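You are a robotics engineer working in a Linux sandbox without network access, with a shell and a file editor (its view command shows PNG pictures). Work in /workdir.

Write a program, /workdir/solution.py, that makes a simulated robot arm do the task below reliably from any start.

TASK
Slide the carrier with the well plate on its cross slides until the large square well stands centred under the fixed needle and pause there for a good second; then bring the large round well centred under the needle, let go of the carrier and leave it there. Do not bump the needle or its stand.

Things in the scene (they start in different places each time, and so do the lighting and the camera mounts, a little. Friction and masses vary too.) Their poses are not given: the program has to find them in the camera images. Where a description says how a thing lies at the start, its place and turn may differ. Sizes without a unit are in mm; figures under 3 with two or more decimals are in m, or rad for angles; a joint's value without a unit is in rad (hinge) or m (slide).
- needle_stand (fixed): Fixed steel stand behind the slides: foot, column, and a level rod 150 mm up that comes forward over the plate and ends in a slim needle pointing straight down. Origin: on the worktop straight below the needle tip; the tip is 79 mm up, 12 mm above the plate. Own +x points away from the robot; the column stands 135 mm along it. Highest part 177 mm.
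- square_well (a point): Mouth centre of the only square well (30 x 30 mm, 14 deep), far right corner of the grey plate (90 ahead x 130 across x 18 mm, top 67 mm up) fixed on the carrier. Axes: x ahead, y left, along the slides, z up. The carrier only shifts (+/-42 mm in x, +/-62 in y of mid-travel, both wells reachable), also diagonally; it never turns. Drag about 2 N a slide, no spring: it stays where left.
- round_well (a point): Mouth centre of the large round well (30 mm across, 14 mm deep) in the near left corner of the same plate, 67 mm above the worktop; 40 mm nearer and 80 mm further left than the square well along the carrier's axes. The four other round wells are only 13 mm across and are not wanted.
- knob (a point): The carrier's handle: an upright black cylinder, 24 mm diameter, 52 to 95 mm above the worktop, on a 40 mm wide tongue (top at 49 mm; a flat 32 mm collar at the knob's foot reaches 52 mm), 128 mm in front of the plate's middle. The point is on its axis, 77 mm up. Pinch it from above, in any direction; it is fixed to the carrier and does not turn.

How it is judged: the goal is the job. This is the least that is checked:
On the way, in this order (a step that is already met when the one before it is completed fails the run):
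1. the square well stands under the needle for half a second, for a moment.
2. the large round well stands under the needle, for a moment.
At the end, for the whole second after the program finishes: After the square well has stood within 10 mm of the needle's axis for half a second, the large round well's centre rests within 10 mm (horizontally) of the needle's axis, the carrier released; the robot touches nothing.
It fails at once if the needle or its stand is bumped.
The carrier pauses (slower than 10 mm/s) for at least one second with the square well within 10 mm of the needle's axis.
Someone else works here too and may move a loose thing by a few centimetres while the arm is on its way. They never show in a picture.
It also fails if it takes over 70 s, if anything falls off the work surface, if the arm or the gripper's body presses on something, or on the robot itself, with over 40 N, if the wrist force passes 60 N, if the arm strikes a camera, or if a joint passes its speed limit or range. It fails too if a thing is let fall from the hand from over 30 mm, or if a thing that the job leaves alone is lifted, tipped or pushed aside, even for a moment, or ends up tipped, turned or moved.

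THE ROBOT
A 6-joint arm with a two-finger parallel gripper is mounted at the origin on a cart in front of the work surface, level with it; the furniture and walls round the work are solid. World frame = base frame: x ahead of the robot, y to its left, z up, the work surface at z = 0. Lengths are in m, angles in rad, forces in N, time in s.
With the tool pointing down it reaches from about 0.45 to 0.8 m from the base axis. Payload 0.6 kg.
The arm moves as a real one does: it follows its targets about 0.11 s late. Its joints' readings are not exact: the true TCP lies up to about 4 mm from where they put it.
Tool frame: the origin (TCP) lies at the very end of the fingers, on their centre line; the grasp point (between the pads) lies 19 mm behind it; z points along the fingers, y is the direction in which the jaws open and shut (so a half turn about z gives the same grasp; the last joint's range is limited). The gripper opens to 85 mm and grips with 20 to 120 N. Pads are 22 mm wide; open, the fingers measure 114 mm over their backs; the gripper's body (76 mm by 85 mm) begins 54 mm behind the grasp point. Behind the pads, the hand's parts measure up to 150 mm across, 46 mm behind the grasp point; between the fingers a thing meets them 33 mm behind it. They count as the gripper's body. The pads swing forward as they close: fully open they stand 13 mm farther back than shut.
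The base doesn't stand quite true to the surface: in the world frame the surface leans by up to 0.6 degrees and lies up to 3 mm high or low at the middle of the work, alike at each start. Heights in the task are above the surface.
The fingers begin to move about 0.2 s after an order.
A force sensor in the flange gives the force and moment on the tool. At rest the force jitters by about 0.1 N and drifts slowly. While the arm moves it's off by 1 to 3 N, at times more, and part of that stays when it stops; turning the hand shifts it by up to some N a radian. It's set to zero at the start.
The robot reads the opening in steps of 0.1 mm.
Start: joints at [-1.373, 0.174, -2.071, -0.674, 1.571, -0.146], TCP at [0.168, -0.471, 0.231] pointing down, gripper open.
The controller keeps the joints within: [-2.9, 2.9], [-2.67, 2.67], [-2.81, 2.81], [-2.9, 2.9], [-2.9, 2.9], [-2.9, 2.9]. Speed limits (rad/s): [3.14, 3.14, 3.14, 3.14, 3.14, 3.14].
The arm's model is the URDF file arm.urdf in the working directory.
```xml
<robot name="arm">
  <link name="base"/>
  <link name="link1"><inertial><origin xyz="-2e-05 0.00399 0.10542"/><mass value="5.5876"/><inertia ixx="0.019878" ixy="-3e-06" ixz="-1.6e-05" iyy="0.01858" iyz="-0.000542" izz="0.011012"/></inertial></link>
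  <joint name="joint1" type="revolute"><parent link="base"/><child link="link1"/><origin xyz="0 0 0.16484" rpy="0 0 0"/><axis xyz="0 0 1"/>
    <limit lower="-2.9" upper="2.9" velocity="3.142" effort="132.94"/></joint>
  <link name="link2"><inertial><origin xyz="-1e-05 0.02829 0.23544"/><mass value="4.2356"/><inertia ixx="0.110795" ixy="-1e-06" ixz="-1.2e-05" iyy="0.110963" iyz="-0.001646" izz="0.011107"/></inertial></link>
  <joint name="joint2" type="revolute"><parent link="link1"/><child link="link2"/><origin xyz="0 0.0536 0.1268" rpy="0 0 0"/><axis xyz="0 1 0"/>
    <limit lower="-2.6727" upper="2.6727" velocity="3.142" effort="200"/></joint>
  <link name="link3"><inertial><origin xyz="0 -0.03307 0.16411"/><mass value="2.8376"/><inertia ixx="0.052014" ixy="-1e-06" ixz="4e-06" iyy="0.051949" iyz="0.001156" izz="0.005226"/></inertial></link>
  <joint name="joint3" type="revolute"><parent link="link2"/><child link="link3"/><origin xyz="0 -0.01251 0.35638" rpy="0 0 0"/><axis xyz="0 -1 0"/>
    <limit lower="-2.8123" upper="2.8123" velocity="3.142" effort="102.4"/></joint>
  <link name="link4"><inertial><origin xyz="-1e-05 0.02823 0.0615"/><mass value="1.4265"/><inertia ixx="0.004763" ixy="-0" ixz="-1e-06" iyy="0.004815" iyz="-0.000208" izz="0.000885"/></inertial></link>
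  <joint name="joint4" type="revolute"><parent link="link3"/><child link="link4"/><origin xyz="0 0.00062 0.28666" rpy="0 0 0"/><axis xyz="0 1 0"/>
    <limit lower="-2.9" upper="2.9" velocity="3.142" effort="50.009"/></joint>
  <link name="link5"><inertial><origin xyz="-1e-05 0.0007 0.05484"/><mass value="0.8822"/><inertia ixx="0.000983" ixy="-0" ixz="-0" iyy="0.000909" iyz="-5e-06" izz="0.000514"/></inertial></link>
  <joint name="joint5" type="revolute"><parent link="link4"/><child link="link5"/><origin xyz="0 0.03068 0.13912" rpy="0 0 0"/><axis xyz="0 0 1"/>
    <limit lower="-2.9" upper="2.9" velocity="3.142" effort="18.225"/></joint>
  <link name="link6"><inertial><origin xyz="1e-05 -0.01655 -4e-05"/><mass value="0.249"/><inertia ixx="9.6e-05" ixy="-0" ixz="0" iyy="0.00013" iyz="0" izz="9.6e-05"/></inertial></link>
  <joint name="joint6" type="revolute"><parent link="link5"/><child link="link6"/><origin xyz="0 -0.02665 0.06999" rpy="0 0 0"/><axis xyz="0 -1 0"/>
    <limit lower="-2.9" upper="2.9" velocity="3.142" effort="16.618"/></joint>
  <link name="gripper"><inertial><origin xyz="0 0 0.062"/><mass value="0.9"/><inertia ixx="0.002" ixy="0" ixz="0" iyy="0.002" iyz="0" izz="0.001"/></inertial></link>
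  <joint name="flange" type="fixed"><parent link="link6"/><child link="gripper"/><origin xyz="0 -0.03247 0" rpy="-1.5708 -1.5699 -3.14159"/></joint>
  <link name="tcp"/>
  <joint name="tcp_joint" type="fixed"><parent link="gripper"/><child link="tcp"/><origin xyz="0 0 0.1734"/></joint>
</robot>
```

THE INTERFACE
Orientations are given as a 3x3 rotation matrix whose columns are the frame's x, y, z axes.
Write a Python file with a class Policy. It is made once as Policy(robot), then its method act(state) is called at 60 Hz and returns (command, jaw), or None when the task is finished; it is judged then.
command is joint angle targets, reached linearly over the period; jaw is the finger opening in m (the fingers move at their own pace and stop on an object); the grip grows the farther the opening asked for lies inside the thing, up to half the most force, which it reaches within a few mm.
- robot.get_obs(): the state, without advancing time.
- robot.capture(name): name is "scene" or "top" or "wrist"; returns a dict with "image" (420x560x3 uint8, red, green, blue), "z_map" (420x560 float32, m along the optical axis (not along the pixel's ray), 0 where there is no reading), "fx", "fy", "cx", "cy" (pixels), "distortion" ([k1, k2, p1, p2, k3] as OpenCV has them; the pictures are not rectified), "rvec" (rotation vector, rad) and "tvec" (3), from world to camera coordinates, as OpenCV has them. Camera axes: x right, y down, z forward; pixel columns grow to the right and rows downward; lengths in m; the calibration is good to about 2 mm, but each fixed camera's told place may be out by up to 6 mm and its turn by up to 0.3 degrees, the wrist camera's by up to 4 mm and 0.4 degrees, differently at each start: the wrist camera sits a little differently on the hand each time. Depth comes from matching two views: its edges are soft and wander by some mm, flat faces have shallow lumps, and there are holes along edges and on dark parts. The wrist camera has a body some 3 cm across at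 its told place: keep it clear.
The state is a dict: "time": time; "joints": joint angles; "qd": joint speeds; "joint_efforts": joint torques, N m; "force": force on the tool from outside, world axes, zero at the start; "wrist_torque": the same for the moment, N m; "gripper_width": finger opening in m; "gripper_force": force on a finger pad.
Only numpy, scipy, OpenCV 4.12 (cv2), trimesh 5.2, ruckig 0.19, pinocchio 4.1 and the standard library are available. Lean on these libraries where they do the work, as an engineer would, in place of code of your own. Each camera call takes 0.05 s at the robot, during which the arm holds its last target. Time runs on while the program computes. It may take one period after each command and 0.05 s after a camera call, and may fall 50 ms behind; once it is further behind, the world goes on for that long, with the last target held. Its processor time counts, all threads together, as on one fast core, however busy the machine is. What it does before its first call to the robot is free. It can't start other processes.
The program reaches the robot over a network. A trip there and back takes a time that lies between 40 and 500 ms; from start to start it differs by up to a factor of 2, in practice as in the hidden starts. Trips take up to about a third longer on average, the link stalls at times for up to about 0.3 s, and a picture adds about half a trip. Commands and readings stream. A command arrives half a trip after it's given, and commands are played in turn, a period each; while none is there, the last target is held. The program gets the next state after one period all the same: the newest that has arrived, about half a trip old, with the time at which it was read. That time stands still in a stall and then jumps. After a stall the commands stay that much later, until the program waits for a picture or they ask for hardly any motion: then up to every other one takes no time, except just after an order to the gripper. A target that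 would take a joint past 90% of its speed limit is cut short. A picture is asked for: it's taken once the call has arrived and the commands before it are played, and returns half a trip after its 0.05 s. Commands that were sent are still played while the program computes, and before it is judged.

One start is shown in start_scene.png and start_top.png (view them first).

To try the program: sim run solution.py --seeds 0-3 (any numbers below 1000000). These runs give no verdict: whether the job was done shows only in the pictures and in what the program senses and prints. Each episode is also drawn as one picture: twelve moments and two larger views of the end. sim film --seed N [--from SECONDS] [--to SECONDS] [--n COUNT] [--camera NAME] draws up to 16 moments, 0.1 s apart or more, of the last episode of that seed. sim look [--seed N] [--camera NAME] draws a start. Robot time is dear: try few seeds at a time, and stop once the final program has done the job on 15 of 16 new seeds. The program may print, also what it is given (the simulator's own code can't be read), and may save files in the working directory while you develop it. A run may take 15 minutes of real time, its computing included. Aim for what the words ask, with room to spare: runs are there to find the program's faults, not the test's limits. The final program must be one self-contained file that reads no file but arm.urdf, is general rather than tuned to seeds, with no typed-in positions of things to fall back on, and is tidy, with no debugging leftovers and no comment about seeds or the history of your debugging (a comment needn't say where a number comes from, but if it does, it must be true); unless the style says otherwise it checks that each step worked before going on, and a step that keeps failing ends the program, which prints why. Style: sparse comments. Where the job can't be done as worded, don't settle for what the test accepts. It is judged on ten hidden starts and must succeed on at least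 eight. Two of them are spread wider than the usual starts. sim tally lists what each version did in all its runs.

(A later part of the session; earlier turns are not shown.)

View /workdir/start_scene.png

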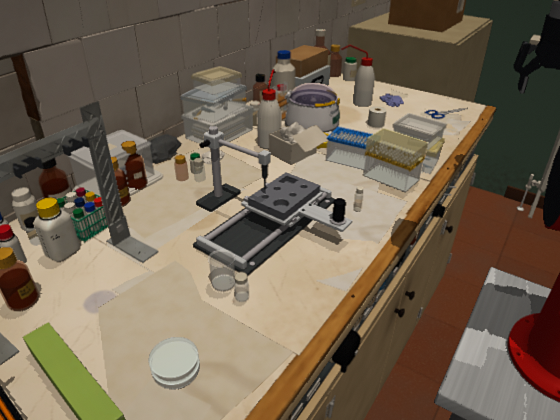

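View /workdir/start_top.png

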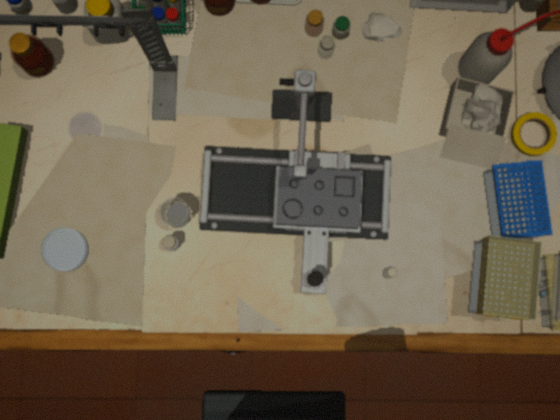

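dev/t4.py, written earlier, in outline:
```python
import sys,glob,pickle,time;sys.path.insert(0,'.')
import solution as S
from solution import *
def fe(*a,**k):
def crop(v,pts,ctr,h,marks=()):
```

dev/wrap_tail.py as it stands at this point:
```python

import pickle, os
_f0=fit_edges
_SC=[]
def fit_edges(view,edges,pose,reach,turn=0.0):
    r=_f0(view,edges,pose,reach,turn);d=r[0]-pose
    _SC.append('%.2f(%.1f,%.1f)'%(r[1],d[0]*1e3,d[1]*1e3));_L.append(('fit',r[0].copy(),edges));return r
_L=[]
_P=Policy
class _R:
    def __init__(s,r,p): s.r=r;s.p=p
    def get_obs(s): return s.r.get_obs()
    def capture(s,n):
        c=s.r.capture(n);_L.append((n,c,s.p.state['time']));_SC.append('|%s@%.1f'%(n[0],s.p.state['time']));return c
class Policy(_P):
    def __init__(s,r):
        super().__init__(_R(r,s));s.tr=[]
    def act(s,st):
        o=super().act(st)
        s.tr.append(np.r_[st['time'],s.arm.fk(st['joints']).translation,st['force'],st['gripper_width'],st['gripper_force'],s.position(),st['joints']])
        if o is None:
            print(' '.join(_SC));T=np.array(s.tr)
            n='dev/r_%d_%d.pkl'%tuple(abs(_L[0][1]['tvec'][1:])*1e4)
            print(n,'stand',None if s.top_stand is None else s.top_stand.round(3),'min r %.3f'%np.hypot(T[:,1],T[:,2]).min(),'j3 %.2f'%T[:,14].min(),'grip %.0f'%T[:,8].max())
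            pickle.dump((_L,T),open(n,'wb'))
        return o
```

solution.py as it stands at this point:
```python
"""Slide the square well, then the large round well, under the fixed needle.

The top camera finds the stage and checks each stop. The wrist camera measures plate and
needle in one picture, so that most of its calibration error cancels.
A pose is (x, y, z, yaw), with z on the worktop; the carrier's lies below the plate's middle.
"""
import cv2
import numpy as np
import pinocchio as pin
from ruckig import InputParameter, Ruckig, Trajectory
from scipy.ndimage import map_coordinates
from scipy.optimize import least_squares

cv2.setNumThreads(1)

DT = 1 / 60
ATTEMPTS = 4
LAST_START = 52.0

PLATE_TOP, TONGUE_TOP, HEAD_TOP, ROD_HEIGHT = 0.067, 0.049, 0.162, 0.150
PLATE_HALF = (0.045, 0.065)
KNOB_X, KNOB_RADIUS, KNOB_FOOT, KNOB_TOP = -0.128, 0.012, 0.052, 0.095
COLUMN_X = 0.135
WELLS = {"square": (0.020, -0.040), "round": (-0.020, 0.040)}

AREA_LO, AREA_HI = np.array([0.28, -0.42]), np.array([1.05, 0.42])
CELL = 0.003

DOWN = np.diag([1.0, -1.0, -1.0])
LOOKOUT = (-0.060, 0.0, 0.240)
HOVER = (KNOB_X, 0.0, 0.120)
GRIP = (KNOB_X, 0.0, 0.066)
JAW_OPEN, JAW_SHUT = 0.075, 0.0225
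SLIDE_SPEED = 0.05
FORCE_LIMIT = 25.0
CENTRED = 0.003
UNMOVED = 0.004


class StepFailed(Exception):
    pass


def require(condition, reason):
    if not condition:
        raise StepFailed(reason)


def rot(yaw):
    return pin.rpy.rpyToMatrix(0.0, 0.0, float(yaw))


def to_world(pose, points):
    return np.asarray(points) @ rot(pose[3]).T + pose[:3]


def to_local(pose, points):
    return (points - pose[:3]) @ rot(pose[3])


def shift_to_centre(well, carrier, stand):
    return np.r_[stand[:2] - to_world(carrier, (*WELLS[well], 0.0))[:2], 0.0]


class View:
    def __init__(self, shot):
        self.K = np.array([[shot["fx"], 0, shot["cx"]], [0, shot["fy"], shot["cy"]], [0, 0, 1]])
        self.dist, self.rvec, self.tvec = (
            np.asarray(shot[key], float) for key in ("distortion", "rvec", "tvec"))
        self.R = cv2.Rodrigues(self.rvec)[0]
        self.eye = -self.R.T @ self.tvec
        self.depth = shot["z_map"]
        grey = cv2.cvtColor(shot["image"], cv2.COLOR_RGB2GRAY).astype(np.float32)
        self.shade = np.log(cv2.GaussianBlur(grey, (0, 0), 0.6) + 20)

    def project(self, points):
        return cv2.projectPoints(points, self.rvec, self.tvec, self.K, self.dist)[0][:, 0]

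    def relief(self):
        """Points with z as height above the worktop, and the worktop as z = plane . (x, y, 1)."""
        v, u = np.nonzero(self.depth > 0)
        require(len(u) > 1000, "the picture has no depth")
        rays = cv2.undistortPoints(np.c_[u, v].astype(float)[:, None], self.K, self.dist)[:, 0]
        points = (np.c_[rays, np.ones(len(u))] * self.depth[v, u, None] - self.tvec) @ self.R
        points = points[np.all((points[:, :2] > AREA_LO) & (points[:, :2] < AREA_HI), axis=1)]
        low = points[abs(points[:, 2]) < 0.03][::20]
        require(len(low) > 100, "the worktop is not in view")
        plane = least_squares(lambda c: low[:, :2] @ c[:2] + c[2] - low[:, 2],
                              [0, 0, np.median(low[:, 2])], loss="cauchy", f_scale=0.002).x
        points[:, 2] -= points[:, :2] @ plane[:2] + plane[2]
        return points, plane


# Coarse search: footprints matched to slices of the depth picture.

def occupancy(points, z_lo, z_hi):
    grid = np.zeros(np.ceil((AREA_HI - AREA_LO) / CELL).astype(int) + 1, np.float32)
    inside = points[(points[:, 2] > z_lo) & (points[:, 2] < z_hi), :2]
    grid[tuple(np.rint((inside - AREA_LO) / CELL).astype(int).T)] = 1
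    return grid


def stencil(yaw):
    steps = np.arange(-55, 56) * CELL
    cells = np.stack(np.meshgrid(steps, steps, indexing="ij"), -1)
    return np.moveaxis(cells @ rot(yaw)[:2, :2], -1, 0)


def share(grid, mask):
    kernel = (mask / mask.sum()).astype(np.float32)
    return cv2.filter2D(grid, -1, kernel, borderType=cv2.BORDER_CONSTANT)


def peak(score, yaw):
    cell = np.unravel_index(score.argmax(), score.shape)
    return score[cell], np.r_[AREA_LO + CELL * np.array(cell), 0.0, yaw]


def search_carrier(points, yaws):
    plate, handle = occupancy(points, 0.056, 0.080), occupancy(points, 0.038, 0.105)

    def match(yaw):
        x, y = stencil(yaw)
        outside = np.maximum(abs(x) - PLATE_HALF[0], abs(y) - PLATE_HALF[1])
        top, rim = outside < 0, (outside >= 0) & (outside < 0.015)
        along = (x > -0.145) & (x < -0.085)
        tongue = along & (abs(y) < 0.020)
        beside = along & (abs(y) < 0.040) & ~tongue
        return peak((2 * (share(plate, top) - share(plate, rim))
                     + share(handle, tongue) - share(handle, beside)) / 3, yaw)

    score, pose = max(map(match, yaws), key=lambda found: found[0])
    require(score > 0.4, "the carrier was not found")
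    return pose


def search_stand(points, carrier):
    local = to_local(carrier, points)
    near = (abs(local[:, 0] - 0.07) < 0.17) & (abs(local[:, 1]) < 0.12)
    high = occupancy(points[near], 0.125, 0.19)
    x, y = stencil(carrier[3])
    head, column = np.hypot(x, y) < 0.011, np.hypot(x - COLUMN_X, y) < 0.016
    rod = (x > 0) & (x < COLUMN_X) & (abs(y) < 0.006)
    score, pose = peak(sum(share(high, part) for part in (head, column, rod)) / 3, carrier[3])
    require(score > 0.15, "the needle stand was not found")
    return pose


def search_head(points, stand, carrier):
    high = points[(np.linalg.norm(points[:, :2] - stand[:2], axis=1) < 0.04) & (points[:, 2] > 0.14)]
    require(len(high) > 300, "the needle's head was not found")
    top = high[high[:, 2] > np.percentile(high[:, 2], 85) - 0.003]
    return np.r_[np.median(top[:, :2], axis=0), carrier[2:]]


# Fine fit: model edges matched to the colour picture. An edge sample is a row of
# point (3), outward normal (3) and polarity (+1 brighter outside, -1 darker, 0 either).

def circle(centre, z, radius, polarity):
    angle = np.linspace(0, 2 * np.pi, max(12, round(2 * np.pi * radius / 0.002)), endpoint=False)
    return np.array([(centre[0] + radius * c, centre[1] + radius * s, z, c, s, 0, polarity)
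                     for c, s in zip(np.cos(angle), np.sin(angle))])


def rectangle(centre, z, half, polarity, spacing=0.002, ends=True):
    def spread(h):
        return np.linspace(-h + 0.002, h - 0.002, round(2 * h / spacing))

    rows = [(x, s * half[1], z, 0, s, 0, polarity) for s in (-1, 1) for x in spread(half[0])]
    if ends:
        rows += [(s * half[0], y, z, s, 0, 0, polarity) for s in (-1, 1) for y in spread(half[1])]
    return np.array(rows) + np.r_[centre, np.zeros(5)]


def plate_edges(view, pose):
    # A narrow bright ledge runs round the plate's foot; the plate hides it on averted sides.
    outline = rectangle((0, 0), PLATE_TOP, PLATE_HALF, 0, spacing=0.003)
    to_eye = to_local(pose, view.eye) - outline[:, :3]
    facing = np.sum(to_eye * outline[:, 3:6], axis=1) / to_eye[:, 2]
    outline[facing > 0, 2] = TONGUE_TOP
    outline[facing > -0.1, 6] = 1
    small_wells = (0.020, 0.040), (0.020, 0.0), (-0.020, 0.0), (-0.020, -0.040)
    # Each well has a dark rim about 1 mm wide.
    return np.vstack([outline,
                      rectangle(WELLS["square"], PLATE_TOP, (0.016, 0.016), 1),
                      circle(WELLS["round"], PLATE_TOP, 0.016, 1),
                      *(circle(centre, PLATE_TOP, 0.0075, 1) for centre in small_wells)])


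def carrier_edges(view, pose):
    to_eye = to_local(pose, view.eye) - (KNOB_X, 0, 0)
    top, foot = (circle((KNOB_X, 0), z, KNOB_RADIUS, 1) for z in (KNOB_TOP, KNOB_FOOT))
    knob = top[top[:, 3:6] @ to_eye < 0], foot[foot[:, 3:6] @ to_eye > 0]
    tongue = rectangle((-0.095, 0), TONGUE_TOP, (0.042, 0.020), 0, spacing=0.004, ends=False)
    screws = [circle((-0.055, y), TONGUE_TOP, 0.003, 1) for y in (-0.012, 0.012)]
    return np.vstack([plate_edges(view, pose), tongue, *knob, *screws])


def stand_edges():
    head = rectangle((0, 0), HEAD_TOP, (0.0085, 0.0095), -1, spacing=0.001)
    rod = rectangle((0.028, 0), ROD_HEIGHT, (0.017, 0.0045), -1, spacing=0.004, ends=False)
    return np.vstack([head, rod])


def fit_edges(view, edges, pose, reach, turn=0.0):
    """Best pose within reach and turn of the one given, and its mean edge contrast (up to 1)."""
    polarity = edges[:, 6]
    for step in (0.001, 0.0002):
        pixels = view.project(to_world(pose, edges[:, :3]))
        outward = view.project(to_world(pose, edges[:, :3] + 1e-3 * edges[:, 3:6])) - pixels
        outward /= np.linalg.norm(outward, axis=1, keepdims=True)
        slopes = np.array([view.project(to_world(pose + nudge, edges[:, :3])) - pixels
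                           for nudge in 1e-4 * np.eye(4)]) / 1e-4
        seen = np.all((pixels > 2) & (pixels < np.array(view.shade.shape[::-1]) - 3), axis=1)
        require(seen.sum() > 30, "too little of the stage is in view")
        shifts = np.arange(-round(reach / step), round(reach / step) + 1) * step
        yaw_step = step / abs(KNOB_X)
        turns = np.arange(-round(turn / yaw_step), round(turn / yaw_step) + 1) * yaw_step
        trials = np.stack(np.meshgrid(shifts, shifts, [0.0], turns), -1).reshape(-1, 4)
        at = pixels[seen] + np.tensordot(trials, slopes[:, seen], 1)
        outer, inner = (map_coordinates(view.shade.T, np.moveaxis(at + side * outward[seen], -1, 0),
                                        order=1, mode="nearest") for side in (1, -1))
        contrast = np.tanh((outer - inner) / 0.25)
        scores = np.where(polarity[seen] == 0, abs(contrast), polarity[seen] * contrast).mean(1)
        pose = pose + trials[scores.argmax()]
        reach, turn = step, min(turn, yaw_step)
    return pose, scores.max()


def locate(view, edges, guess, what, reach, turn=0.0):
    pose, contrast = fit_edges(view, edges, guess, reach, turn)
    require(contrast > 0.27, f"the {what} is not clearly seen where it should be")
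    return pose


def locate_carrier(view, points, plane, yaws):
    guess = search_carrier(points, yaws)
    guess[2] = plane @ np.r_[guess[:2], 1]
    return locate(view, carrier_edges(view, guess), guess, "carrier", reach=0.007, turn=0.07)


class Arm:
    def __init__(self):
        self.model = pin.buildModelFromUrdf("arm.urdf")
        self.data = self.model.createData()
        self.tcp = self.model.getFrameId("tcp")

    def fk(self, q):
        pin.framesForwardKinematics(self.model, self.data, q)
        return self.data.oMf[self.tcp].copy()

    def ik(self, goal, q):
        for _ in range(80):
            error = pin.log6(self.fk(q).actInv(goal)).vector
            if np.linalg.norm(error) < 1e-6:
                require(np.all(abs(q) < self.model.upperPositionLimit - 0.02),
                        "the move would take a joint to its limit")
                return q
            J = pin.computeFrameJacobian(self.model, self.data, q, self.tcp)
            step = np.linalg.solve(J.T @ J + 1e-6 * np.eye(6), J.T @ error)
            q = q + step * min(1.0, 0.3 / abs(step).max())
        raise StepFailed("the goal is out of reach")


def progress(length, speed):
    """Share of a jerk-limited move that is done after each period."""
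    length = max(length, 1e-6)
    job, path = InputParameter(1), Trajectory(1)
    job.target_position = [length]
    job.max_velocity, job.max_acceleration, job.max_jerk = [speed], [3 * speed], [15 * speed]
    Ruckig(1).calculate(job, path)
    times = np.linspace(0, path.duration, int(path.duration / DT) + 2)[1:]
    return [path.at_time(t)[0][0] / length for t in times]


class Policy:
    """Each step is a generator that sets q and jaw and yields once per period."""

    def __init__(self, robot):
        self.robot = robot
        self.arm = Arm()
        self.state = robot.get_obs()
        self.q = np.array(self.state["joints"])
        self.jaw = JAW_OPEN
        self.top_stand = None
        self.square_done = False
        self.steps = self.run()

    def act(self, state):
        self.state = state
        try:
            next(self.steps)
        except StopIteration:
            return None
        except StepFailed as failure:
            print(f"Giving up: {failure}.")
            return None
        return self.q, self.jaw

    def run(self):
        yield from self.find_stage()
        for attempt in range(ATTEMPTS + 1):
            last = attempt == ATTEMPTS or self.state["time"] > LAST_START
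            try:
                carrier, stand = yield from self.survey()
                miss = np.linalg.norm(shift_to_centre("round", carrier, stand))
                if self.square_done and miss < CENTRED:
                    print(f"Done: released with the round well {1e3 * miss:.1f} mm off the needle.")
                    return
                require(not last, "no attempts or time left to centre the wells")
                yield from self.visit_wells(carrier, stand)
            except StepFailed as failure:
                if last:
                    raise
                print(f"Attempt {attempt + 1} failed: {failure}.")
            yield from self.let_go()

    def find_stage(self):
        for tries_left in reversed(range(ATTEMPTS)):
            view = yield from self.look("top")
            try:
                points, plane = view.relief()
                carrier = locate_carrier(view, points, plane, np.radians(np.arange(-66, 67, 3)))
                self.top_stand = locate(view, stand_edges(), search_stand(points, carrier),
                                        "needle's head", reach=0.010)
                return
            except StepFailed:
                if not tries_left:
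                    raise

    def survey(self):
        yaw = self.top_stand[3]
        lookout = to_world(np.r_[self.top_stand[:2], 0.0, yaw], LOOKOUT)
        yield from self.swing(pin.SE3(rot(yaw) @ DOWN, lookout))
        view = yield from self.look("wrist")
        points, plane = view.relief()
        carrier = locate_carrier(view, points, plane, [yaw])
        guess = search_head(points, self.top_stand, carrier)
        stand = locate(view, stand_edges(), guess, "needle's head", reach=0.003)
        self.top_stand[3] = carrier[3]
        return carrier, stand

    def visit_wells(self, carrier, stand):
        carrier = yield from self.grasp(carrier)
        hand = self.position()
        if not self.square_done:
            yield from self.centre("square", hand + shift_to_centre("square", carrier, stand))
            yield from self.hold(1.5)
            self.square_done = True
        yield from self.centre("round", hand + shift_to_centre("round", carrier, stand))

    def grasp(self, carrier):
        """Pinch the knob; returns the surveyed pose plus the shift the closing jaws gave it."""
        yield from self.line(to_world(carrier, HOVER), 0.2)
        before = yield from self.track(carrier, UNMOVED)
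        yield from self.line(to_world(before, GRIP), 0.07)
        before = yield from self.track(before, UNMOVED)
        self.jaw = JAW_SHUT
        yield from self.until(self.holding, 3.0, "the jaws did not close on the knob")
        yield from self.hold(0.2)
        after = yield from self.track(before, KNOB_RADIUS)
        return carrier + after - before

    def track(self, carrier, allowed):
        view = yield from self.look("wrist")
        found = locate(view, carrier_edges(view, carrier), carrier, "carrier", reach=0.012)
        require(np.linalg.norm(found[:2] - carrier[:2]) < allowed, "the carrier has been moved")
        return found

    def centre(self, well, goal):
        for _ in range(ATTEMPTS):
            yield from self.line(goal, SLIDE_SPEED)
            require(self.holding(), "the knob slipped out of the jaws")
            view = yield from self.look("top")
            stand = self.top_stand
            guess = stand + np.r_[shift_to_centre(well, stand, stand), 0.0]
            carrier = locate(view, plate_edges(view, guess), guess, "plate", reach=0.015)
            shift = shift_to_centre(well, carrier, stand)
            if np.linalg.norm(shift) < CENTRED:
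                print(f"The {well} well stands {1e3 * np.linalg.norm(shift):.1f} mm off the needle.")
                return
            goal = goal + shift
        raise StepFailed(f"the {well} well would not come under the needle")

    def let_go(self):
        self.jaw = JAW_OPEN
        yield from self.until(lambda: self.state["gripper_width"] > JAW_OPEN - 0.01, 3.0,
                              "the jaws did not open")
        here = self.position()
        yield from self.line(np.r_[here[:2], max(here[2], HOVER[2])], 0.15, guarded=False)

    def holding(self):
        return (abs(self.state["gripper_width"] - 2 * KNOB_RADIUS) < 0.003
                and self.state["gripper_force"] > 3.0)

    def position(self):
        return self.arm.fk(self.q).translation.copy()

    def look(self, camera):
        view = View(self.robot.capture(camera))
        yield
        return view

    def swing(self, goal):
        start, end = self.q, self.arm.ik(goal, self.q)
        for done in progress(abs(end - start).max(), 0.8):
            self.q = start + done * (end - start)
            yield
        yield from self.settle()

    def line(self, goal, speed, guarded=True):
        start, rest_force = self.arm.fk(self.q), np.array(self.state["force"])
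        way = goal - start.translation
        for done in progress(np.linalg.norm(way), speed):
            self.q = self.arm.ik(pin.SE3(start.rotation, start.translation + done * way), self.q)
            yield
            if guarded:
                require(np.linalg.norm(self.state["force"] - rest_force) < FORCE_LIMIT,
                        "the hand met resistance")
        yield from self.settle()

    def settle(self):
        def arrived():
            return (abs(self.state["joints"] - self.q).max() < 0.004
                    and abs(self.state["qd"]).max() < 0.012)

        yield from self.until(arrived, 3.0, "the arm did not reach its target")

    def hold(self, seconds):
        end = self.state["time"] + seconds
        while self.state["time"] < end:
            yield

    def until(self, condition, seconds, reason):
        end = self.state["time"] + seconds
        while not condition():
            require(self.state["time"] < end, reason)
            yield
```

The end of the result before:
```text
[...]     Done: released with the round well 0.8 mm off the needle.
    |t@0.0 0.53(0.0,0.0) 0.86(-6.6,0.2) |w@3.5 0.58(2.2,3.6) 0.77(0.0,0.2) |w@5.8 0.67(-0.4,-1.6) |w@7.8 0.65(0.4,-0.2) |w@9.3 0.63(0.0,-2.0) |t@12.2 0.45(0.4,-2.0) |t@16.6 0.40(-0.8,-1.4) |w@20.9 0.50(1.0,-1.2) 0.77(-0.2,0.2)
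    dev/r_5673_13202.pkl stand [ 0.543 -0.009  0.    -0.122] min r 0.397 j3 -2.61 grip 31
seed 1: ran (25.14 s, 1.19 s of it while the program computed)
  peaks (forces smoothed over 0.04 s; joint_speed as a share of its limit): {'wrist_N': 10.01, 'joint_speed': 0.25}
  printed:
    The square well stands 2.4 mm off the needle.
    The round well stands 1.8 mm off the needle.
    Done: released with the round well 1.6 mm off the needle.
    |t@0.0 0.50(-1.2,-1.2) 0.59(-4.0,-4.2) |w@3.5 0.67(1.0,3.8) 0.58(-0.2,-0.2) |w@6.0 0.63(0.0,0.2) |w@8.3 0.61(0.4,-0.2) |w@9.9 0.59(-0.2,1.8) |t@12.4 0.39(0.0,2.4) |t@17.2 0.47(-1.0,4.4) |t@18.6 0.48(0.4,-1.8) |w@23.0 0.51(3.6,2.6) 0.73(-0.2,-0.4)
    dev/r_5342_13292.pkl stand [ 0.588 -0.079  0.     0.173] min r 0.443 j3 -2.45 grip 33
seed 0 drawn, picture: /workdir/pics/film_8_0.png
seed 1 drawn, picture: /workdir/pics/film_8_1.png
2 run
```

```bash
cd /workdir; cat > dev/show.py <<'E'
import sys;sys.path.insert(0,'dev')
from t4 import *
rows=[]
for f in sys.argv[1:]:
    L,T=pickle.load(open(f,'rb'));sh=[]
    for e in L:
        if e[0]=='fit': sh[-1][2].append(e[1:])
        else: sh.append((e[0],V(e[1]),[]))
    ims=[]
    for n,v,fs in sh:
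        if not fs: continue
        pts=np.vstack([to_world(p,E[::2,:3]) for p,E in fs])
        ctr=to_world(fs[0][0],[-.01,0,.067]) if n=='top' else v.eye+v.R[2]*.2
        ims.append(cv2.resize(crop(v,pts,ctr,60 if n=='top' else 210),(400,400),interpolation=cv2.INTER_AREA))
    ims=(ims+[ims[0]*0]*10)[:10];rows+=[np.hstack(ims[:5]),np.hstack(ims[5:])]
    print(f)
    for r in T[(T[:,0]>7.5)&(T[:,0]<21)][::24]: print('%.1f'%r[0],(r[1:4]*1e3).round(1),((r[1:4]-r[9:12])*1e3).round(1),r[4:7].round(1),round(r[7]*1e3,1),round(r[8]))
cv2.imwrite('dev/a.png',np.vstack(rows))
E
python3 dev/show.py dev/r_5673_13202.pkl dev/r_5342_13292.pkl
```

View /workdir/dev/a.png

View /workdir/pics/film_8_0.png

```text
dev/r_5673_13202.pkl
7.5 [427.9 -24.7  75.9] [0.2 0.1 5.1] [-5.  -1.2 -0.3] 75.0 0
8.3 [427.8 -24.8  70.9] [0.  0.  0.1] [-4.8 -1.6  0.2] 75.0 0
8.7 [427.7 -24.8  70.8] [0. 0. 0.] [-4.6 -1.8  0. ] 72.6 0
9.1 [427.9 -24.8  71. ] [0.2 0.1 0.2] [-6.7 -0.9  4.2] 23.1 30
9.9 [428.  -24.9  71.1] [ 0.8 -1.2  0.3] [-5.4 -1.9  2. ] 23.1 30
10.3 [427.2 -23.9  71.1] [  6.7 -15.    0.3] [-3.4 -4.7  0.8] 23.1 30
10.7 [420.8  -8.8  71. ] [  8.4 -18.1   0.2] [-3.1 -3.5  4.3] 23.1 30
11.1 [412.4   9.4  70.9] [  8.2 -18.    0.1] [-3.4 -4.7  3.7] 23.1 30
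11.5 [404.3  27.3  70.9] [  8.  -17.8   0.1] [-3.6 -3.8  2.6] 23.1 30
11.9 [396.3  44.6  70.9] [ 2.4 -5.5  0. ] [-3.5 -4.1  1.1] 23.1 30
12.7 [394.   50.2  70.8] [0. 0. 0.] [-3.3 -3.4  1.6] 23.1 30
13.1 [394.   50.1  70.8] [ 0. -0.  0.] [-3.4 -3.6  1.5] 23.1 30
13.5 [394.   50.1  70.8] [0.1 0.  0. ] [-3.6 -3.3  1.8] 23.1 30
13.9 [394.   50.1  70.8] [0. 0. 0.] [-3.3 -3.2  1.6] 23.1 30
14.3 [394.   50.1  70.9] [-0.4  1.2  0. ] [-3.4 -3.1  1.7] 23.1 30
14.7 [394.   49.5  70.8] [-5.9 15.7 -0. ] [-6.4  0.7  5.6] 23.1 31
15.1 [399.9  33.7  70.8] [-6.6 18.6 -0. ] [-6.9  0.9  8. ] 23.1 31
15.5 [407.   14.5  70.8] [-6.3 18.2 -0. ] [-6.3  0.2  8.8] 23.1 31
15.9 [413.7  -3.8  70.8] [-6.4 18.6  0. ] [-6.3  0.7  8.8] 23.1 31
16.3 [420.1 -22.1  70.9] [-4.1 11.7  0.1] [-6.4  0.2  8. ] 23.1 31
17.1 [423.8 -33.   71. ] [-0.4  1.1  0.1] [-6.3  0.3  6.7] 23.1 31
17.5 [423.8 -33.   71. ] [-0.4  1.1  0.2] [-6.3  0.1  6.7] 23.1 31
17.9 [423.4 -33.9  70. ] [-0.8  0.2 -1.4] [-5.  -1.3 -0.1] 74.9 0
18.3 [423.1 -33.9  70.3] [ -1.1   0.2 -32.3] [-4.6 -1.6 -1. ] 75.0 0
18.7 [423.  -34.   98.8] [ -1.2   0.  -21.2] [-5.3 -1.7 -1.6] 75.0 0
19.1 [423.7 -34.  119.5] [-0.5 -0.  -0.5] [-4.7 -2.  -0.2] 75.0 0
19.5 [424.1 -34.1 119.8] [-13.7  -3.5 -14.4] [-4.8 -1.6 -0.2] 75.0 0
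19.9 [438.8 -30.  135.7] [-32.7 -14.6 -56.2] [-5.3 -2.4 -0.7] 75.0 0
20.3 [471.1 -14.8 192.9] [-12.5 -12.8 -46. ] [-4.8 -1.3 -0.8] 75.0 0
20.7 [483.   -2.2 237.8] [-0.9 -0.5 -2.2] [-4.6 -1.9 -0. ] 75.0 0
dev/r_5342_13292.pkl
7.5 [ 449.  -120.4  103.5] [ 0.  -0.2 29.8] [0.8 3.8 0.7] 75.0 0
7.9 [ 449.2 -120.6   79.3] [ 0.3 -0.4 11.5] [1.  3.8 0.4] 75.0 0
8.8 [ 449.  -120.2   67.9] [ 0.  -0.   0.1] [0.9 4.3 0.5] 75.0 0
9.2 [ 449.  -120.2   67.8] [0. 0. 0.] [1.1 4.4 0.3] 75.0 0
9.6 [ 449.  -120.2   67.8] [ 0. -0.  0.] [1.1 4.1 0.3] 31.8 0
10.5 [ 449.2 -120.6   68.2] [ 0.3 -0.6  0.3] [-0.1  3.9  2.5] 23.1 32
10.9 [ 449.2 -120.5   68.2] [  2.9 -12.5   0.4] [0.4 3.7 2.5] 23.1 32
11.3 [ 447.6 -111.2   68.1] [  5.6 -22.7   0.3] [3.1 2.7 3.4] 23.1 32
11.7 [443.  -92.   68.1] [  5.  -21.4   0.2] [2.8 2.  4.3] 23.1 32
12.1 [438.6 -72.8  68. ] [ 1.4 -5.3  0.2] [2.7 2.7 4.9] 23.1 32
13.0 [437.4 -67.3  68. ] [0.2 0.1 0.2] [2.7 2.5 5.5] 23.1 32
13.4 [437.4 -67.3  68. ] [0.2 0.1 0.2] [2.8 2.7 5.3] 23.1 32
13.8 [437.4 -67.3  68. ] [0.2 0.2 0.2] [2.8 2.5 5.5] 23.1 32
14.2 [437.4 -67.3  68. ] [0.2 0.1 0.2] [2.7 2.8 5.4] 23.1 32
14.6 [437.4 -67.3  68. ] [-1.   1.7  0.2] [2.6 2.7 5.5] 23.1 32
15.0 [437.4 -67.4  67.9] [-11.1  15.3   0.1] [-0.7  4.   8.8] 23.1 32
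15.4 [446.8 -79.6  68. ] [-13.6  19.1   0.2] [-1.2  5.8  8.3] 23.1 32
15.8 [458.  -94.7  68.1] [-14.3  20.    0.3] [-1.3  5.4  8. ] 23.1 32
16.2 [ 468.2 -108.1   68.2] [-15.9  22.6   0.3] [-1.7  6.1  9. ] 23.1 32
16.6 [ 481.3 -125.4   68.3] [-9.2 13.8  0.4] [-1.1  6.2  9.5] 23.1 33
17.0 [ 489.2 -136.1   68.3] [-1.4  3.2  0.5] [-0.9  5.2  9.9] 23.1 33
17.9 [ 490.2 -137.4   68.3] [-0.8  3.7  0.5] [-1.   5.9  9.9] 23.1 33
18.4 [ 490.5 -138.8   68.3] [-1.   4.9  0.5] [-1.   5.9  9.9] 23.1 33
19.2 [ 491.2 -141.8   68.3] [-0.4  1.9  0.5] [-0.7  5.9  9.7] 23.1 33
19.7 [ 491.2 -141.8   68.3] [-0.3  1.9  0.5] [-0.9  5.4  9.9] 23.1 33
20.1 [ 490.2 -142.7   66.4] [-1.3  1.  -1.7] [ 0.8  4.2 -0.1] 74.8 0
20.4 [ 490.7 -143.3   66.8] [ -0.8   0.4 -31.8] [ 1.1  4.4 -0.2] 75.0 0
20.9 [ 490.9 -143.5   91. ] [ -0.6   0.2 -29. ] [ 1.   3.7 -0.5] 75.0 0
```

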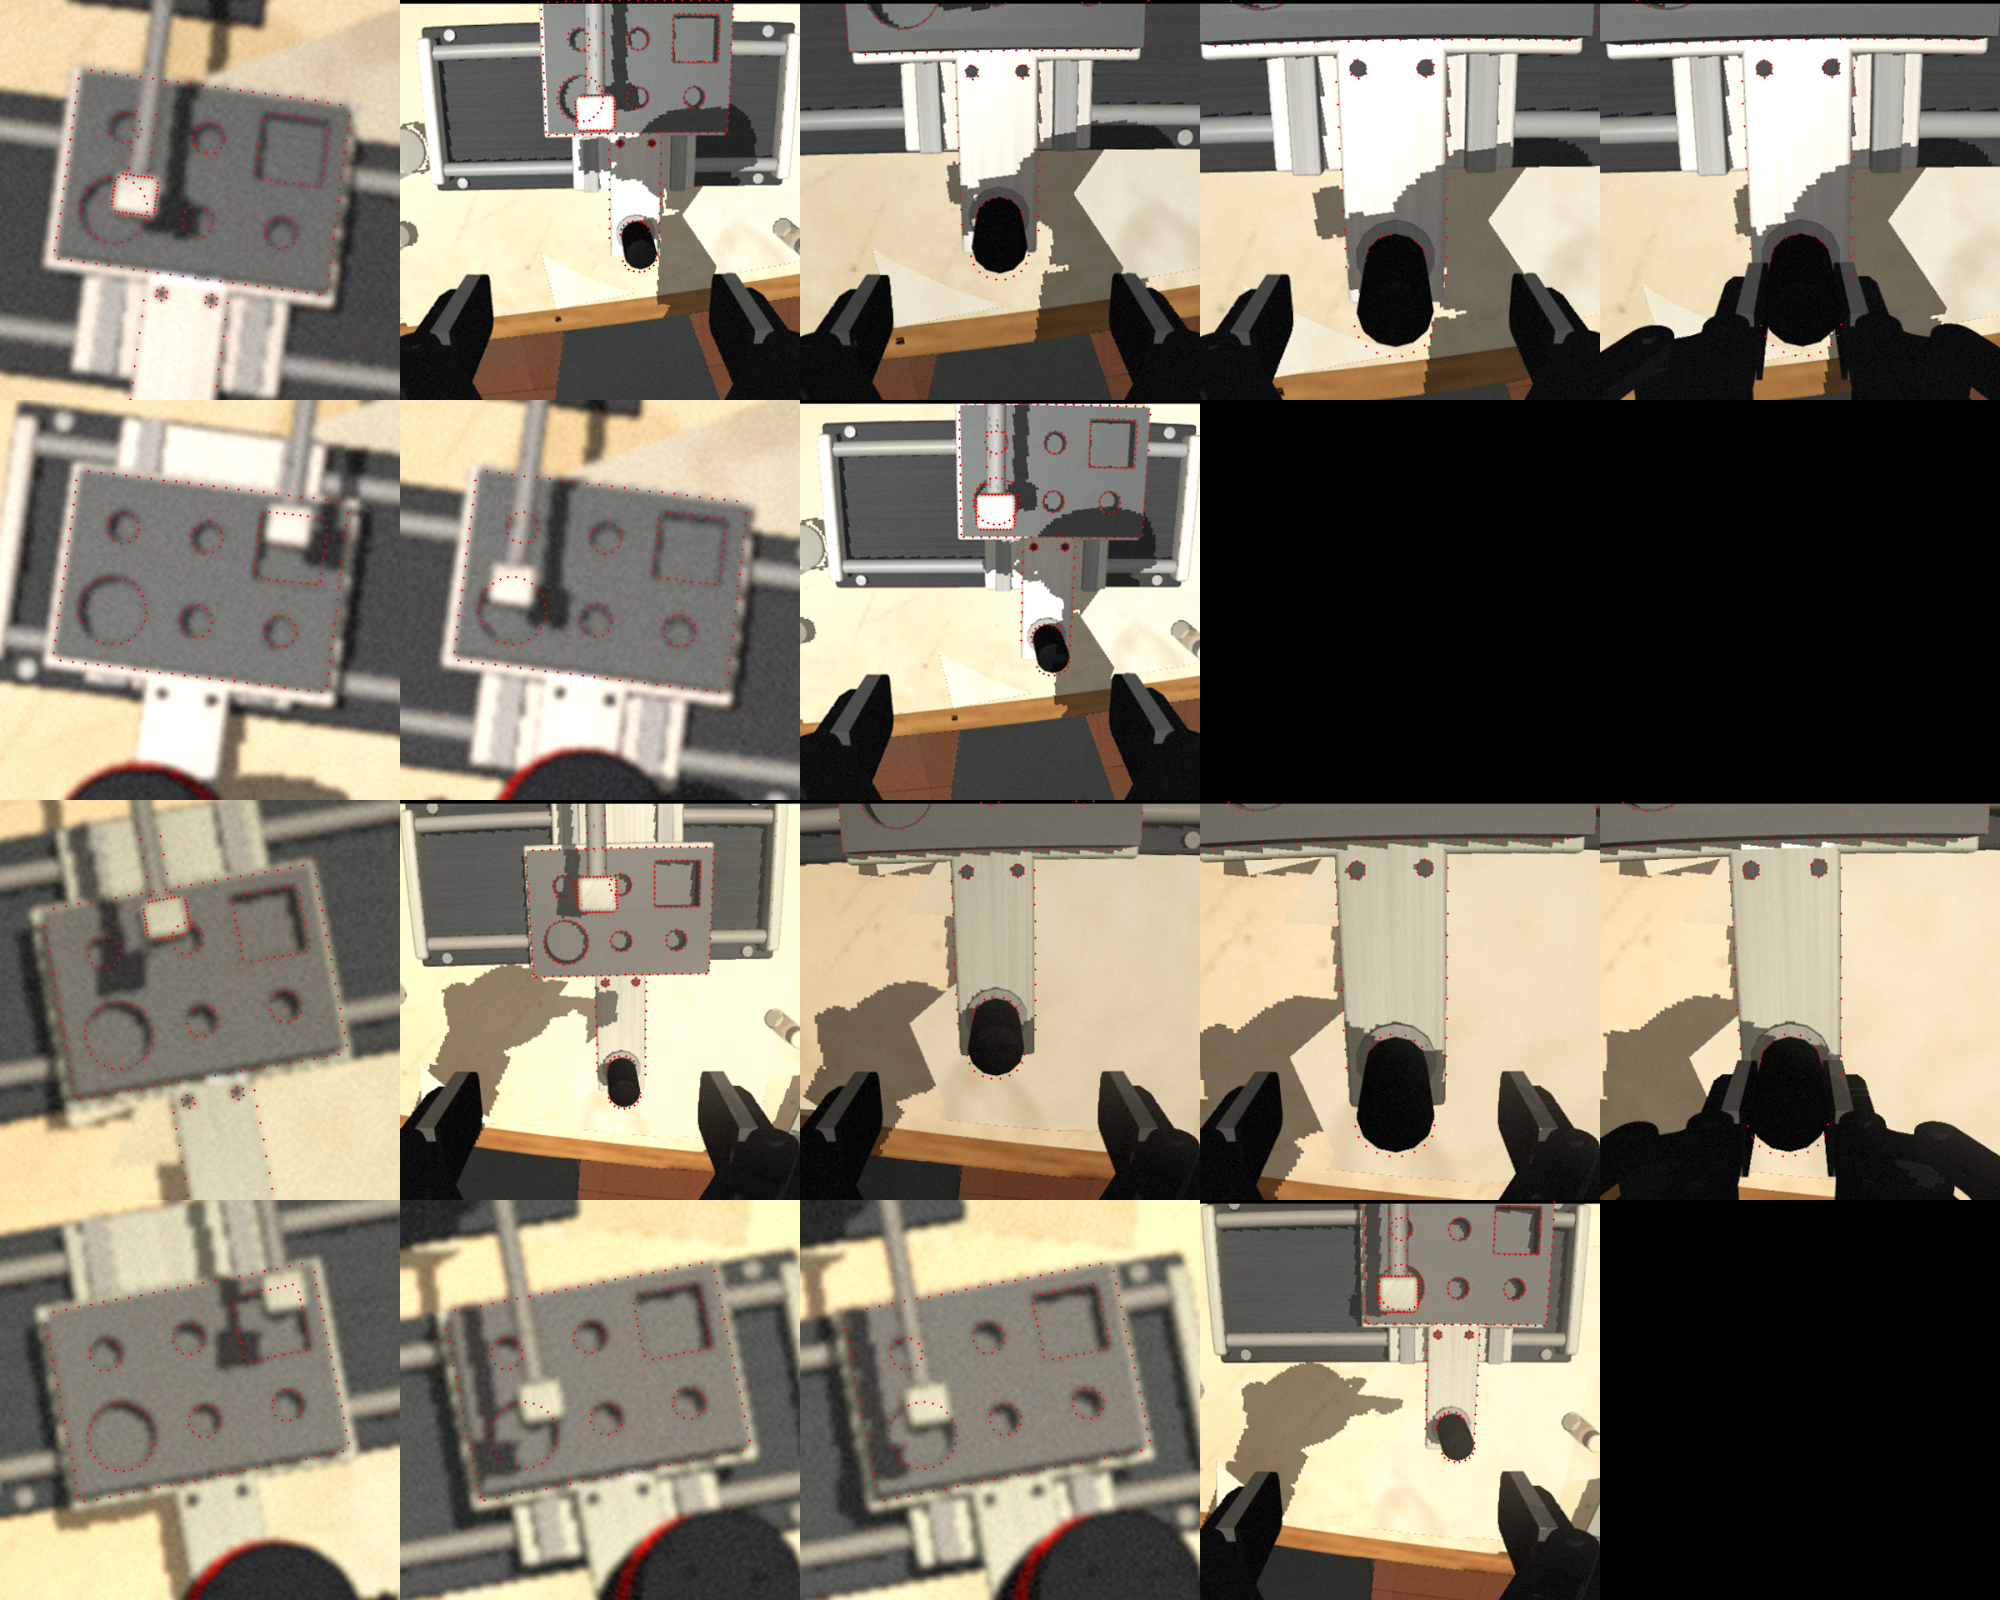

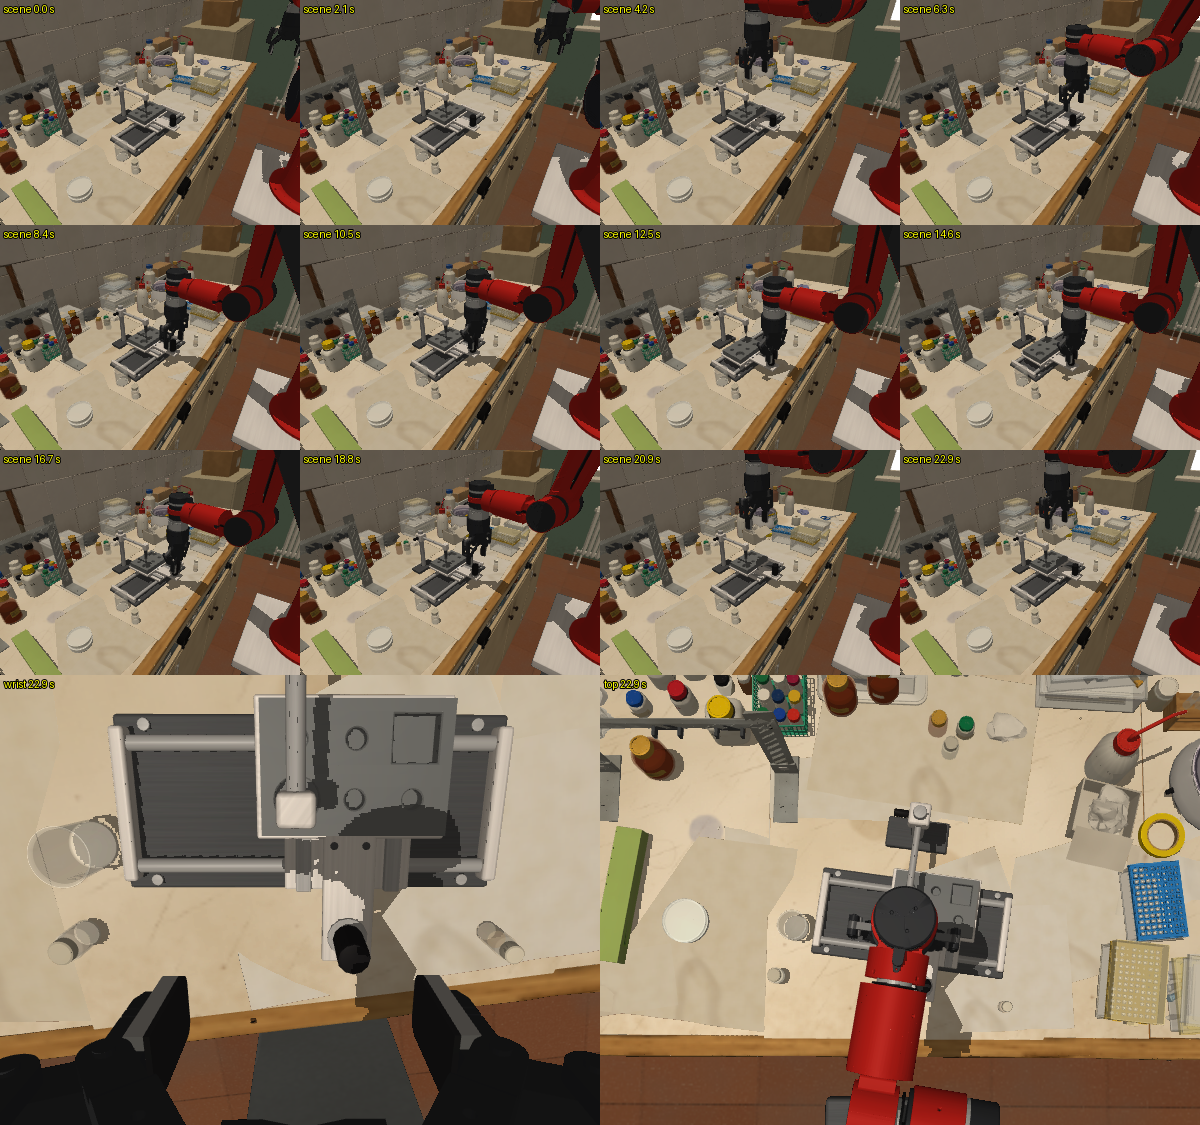

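```bash
cd /workdir; cat > dev/t6.py <<'E'
import sys;sys.path.insert(0,'dev')
from t4 import *
for f in glob.glob('dev/r_*.pkl'):
    L,T=pickle.load(open(f,'rb'))
    for a,b in zip(L,L[1:]):
        if a[0]=='wrist':
            v=V(a[1]);o=[]
            for z in np.arange(.086,.0961,.001):
                S.KNOB_TOP=z;o.append(f0(v,S.carrier_edges(v,b[1]),b[1],.002)[1])
            print(np.round(o,2),86+np.argmax(o))
E
python3 dev/t6.py
```

```text
[0.66 0.67 0.67 0.68 0.69 0.69 0.69 0.69 0.68 0.67 0.66] 91
[0.66 0.67 0.69 0.71 0.73 0.73 0.72 0.69 0.65 0.63 0.63] 91
[0.63 0.63 0.66 0.66 0.67 0.71 0.73 0.69 0.62 0.62 0.62] 92
[0.59 0.6  0.61 0.59 0.62 0.66 0.68 0.66 0.59 0.59 0.59] 92
[0.51 0.52 0.53 0.54 0.54 0.54 0.54 0.53 0.53 0.51 0.5 ] 90
[0.6  0.61 0.61 0.61 0.61 0.6  0.6  0.59 0.58 0.58 0.57] 88
[0.77 0.77 0.77 0.77 0.74 0.7  0.68 0.67 0.67 0.67 0.67] 87
[0.69 0.7  0.75 0.77 0.74 0.68 0.64 0.63 0.64 0.64 0.64] 89
[0.64 0.67 0.7  0.72 0.7  0.63 0.63 0.62 0.62 0.63 0.63] 89
[0.52 0.53 0.53 0.53 0.53 0.53 0.52 0.51 0.51 0.5  0.5 ] 89
```

```bash
cd /workdir; python3 - <<'E'
s=open('solution.py').read()
def rep(a,b):
    global s
    assert s.count(a)==1,a
    s=s.replace(a,b)
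def between(a,b,new):
    global s
    i=s.index(a);j=s.index(b,i);s=s[:i]+new+s[j:]
rep('''The top camera finds the stage and checks each stop. The wrist camera measures plate and
needle in one picture, so that most of its calibration error cancels.
''','''The top camera finds the stage roughly. The wrist camera measures plate and needle in one
picture, so that most of its calibration error cancels, and checks the carrier at each stop.
''')
rep("KNOB_FOOT, KNOB_TOP = -0.128, 0.012, 0.052, 0.095","KNOB_FOOT, KNOB_SHOULDER = -0.128, 0.012, 0.052, 0.090")
rep("(KNOB_TOP, KNOB_FOOT)","(KNOB_SHOULDER, KNOB_FOOT)")
rep("LAST_START = 52.0","LAST_START = 46.0")
rep("JAW_OPEN, JAW_SHUT = 0.075","JAW_OPEN, JAW_SHUT = 0.085")
rep("CENTRED = 0.003\nUNMOVED = 0.004","CENTRED_HELD, CENTRED_RELEASED = 0.0015, 0.003\nUNMOVED = 0.005")
rep("contrast > 0.27","contrast > 0.32")
between("def locate_carrier","class Arm","")
between("    def find_stage","    def let_go",'''    def find_stage(self):
        for tries_left in reversed(range(ATTEMPTS)):
            view = yield from self.look("top")
            try:
                points, _ = view.relief()
                carrier = search_carrier(points, np.radians(np.arange(-66, 67, 3)))
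                return search_stand(points, carrier)
            except StepFailed:
                if not tries_left:
                    raise

    def survey(self, rough_stand):
        yaw = rough_stand[3]
        yield from self.swing(pin.SE3(rot(yaw) @ DOWN, to_world(rough_stand, LOOKOUT)))
        view = yield from self.look("wrist")
        points, plane = view.relief()
        guess = search_carrier(points, yaw + np.radians([-6, -3, 0, 3, 6]))
        guess[2] = plane @ np.r_[guess[:2], 1]
        carrier = locate(view, carrier_edges(view, guess), guess, "carrier", reach=0.007, turn=0.06)
        guess = search_head(points, rough_stand, carrier)
        return carrier, locate(view, stand_edges(), guess, "needle's head", reach=0.003)

    def visit_wells(self, surveyed, stand):
        carrier = yield from self.approach(surveyed)
        # The camera's error differs a little down here; it shifts carrier and needle alike.
        stand = stand + carrier - surveyed
        carrier = yield from self.pinch(carrier)
        if not self.square_done:
            carrier = yield from self.centre("square", carrier, stand)
            yield from self.hold(PAUSE)
            self.square_done = True
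        yield from self.centre("round", carrier, stand)

    def approach(self, carrier):
        yield from self.line(to_world(carrier, HOVER), 0.2)
        carrier = yield from self.track(carrier, UNMOVED)
        yield from self.line(to_world(carrier, GRIP), 0.07)
        return (yield from self.track(carrier, UNMOVED))

    def pinch(self, carrier):
        self.jaw = JAW_SHUT
        yield from self.until(self.holding, 3.0, "the jaws did not close on the knob")
        yield from self.hold(0.2)
        return (yield from self.track(carrier, KNOB_RADIUS))

    def track(self, expected, allowed):
        view = yield from self.look("wrist")
        found = locate(view, carrier_edges(view, expected), expected, "carrier", reach=0.012)
        require(np.linalg.norm(found[:2] - expected[:2]) < allowed,
                "the carrier is not where it should be")
        return found

    def centre(self, well, carrier, stand):
        for _ in range(ATTEMPTS):
            shift = shift_to_centre(well, carrier, stand)
            yield from self.line(self.position() + shift, SLIDE_SPEED)
            require(self.holding(), "the knob slipped out of the jaws")
            carrier = yield from self.track(carrier + np.r_[shift, 0.0], KNOB_RADIUS)
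            miss = np.linalg.norm(shift_to_centre(well, carrier, stand))
            if miss < CENTRED_HELD:
                print(f"The {well} well stands {1e3 * miss:.1f} mm off the needle.")
                return carrier
        raise StepFailed(f"the {well} well would not come under the needle")

''')
rep("        self.top_stand = None\n","")
rep("        yield from self.find_stage()","        rough_stand = yield from self.find_stage()")
rep("self.survey()","self.survey(rough_stand)")
rep("SLIDE_SPEED = 0.05\n","SLIDE_SPEED = 0.05\nPAUSE = 1.5\n")
open('solution.py','w').write(s)

w=open('dev/wrap_tail.py').read()
w=w.replace("None if s.top_stand is None else s.top_stand.round(3)","s.rs.round(3)")
w+='''    def find_stage(s):
        s.rs=yield from super().find_stage()
        return s.rs
    def centre(s,well,carrier,stand):
        c=yield from super().centre(well,carrier,stand)
        v=yield from s.look('top')
        n,a=fit_edges(v,stand_edges(),np.r_[s.rs[:3],c[3]],0.010)
        g=n+np.r_[shift_to_centre(well,n,n),0]
        p,b=fit_edges(v,plate_edges(v,g),g,0.015)
        print('  top check',well,(shift_to_centre(well,p,n)[:2]*1e3).round(1))
        return c
'''
open('dev/wrap_tail.py','w').write(w)
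E
cat solution.py dev/wrap_tail.py > dev/wrapped.py; sim run dev/wrapped.py --seeds 2-7
```

```text
seed 2: stopped at 23.47 s: the program stopped with an error, or used up its computing time (23.47 s, 0.89 s of it while the program computed)
  peaks (forces smoothed over 0.04 s; joint_speed as a share of its limit): {'wrist_N': 6.87, 'joint_speed': 0.25}
  printed:
    Traceback (most recent call last):
      File "/workdir/dev/wrapped.py", line 448, in act
        o=super().act(st)
      File "/workdir/dev/wrapped.py", line 286, in act
        next(self.steps)
        ~~~~^^^^^^^^^^^^
      File "/workdir/dev/wrapped.py", line 301, in run
        if self.square_done and miss < CENTRED:
                                       ^^^^^^^
    NameError: name 'CENTRED' is not defined
    The square well stands 0.4 mm off the needle.
      top check square [-1.4  1.2]
    The round well stands 0.2 mm off the needle.
      top check round [-1.2  0.6]
seed 3: stopped at 22.23 s: the program stopped with an error, or used up its computing time (22.23 s, 0.97 s of it while the program computed)
  peaks (forces smoothed over 0.04 s; joint_speed as a share of its limit): {'wrist_N': 6.18, 'joint_speed': 0.26}
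  printed:
    Traceback (most recent call last):
      File "/workdir/dev/wrapped.py", line 448, in act
        o=super().act(st)
      File "/workdir/dev/wrapped.py", line 286, in act
        next(self.steps)
        ~~~~^^^^^^^^^^^^
      File "/workdir/dev/wrapped.py", line 301, in run
        if self.square_done and miss < CENTRED:
                                       ^^^^^^^
    NameError: name 'CENTRED' is not defined
    The square well stands 0.3 mm off the needle.
      top check square [-0.8  0.4]
    The round well stands 0.3 mm off the needle.
      top check round [-1.6  2. ]
seed 4: stopped at 23.53 s: the program stopped with an error, or used up its computing time (23.53 s, 0.92 s of it while the program computed)
  peaks (forces smoothed over 0.04 s; joint_speed as a share of its limit): {'wrist_N': 5.62, 'joint_speed': 0.28}
  printed:
    Traceback (most recent call last):
      File "/workdir/dev/wrapped.py", line 448, in act
        o=super().act(st)
      File "/workdir/dev/wrapped.py", line 286, in act
        next(self.steps)
        ~~~~^^^^^^^^^^^^
      File "/workdir/dev/wrapped.py", line 301, in run
        if self.square_done and miss < CENTRED:
                                       ^^^^^^^
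    NameError: name 'CENTRED' is not defined
    The square well stands 0.4 mm off the needle.
      top check square [-1.2  1. ]
    The round well stands 0.2 mm off the needle.
      top check round [-0.4  0.4]
seed 5: stopped at 22.86 s: the program stopped with an error, or used up its computing time (22.86 s, 0.9 s of it while the program computed)
  peaks (forces smoothed over 0.04 s; joint_speed as a share of its limit): {'wrist_N': 7.31, 'joint_speed': 0.26}
  printed:
    Traceback (most recent call last):
      File "/workdir/dev/wrapped.py", line 448, in act
        o=super().act(st)
      File "/workdir/dev/wrapped.py", line 286, in act
        next(self.steps)
        ~~~~^^^^^^^^^^^^
      File "/workdir/dev/wrapped.py", line 301, in run
        if self.square_done and miss < CENTRED:
                                       ^^^^^^^
    NameError: name 'CENTRED' is not defined
    The square well stands 0.4 mm off the needle.
      top check square [-1.2  2.4]
    The round well stands 0.2 mm off the needle.
      top check round [-0.2  1.6]
seed 6: stopped at 22.52 s: the program stopped with an error, or used up its computing time (22.52 s, 0.88 s of it while the program computed)
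  peaks (forces smoothed over 0.04 s; joint_speed as a share of its limit): {'wrist_N': 7.74, 'joint_speed': 0.25}
  printed:
    Traceback (most recent call last):
      File "/workdir/dev/wrapped.py", line 448, in act
        o=super().act(st)
      File "/workdir/dev/wrapped.py", line 286, in act
        next(self.steps)
        ~~~~^^^^^^^^^^^^
      File "/workdir/dev/wrapped.py", line 301, in run
        if self.square_done and miss < CENTRED:
                                       ^^^^^^^
    NameError: name 'CENTRED' is not defined
    The square well stands 0.0 mm off the needle.
      top check square [-0.8  1. ]
    The round well stands 0.2 mm off the needle.
      top check round [-0.8  1. ]
seed 7: stopped at 24.52 s: the program stopped with an error, or used up its computing time (24.52 s, 0.87 s of it while the program computed)
  peaks (forces smoothed over 0.04 s; joint_speed as a share of its limit): {'wrist_N': 6.64, 'joint_speed': 0.25}
  printed:
    Traceback (most recent call last):
      File "/workdir/dev/wrapped.py", line 448, in act
        o=super().act(st)
      File "/workdir/dev/wrapped.py", line 286, in act
        next(self.steps)
        ~~~~^^^^^^^^^^^^
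      File "/workdir/dev/wrapped.py", line 301, in run
        if self.square_done and miss < CENTRED:
                                       ^^^^^^^
    NameError: name 'CENTRED' is not defined
    The square well stands 0.3 mm off the needle.
      top check square [-2.4 -1.8]
    The round well stands 0.2 mm off the needle.
      top check round [-1.2  0.4]
seed 2 drawn, picture: /workdir/pics/film_14_2.png
seed 3 drawn, picture: /workdir/pics/film_14_3.png
seed 4 drawn, picture: /workdir/pics/film_14_4.png
seed 5 drawn, picture: /workdir/pics/film_14_5.png
seed 6 drawn, picture: /workdir/pics/film_14_6.png
seed 7 drawn, picture: /workdir/pics/film_14_7.png
6 run
```

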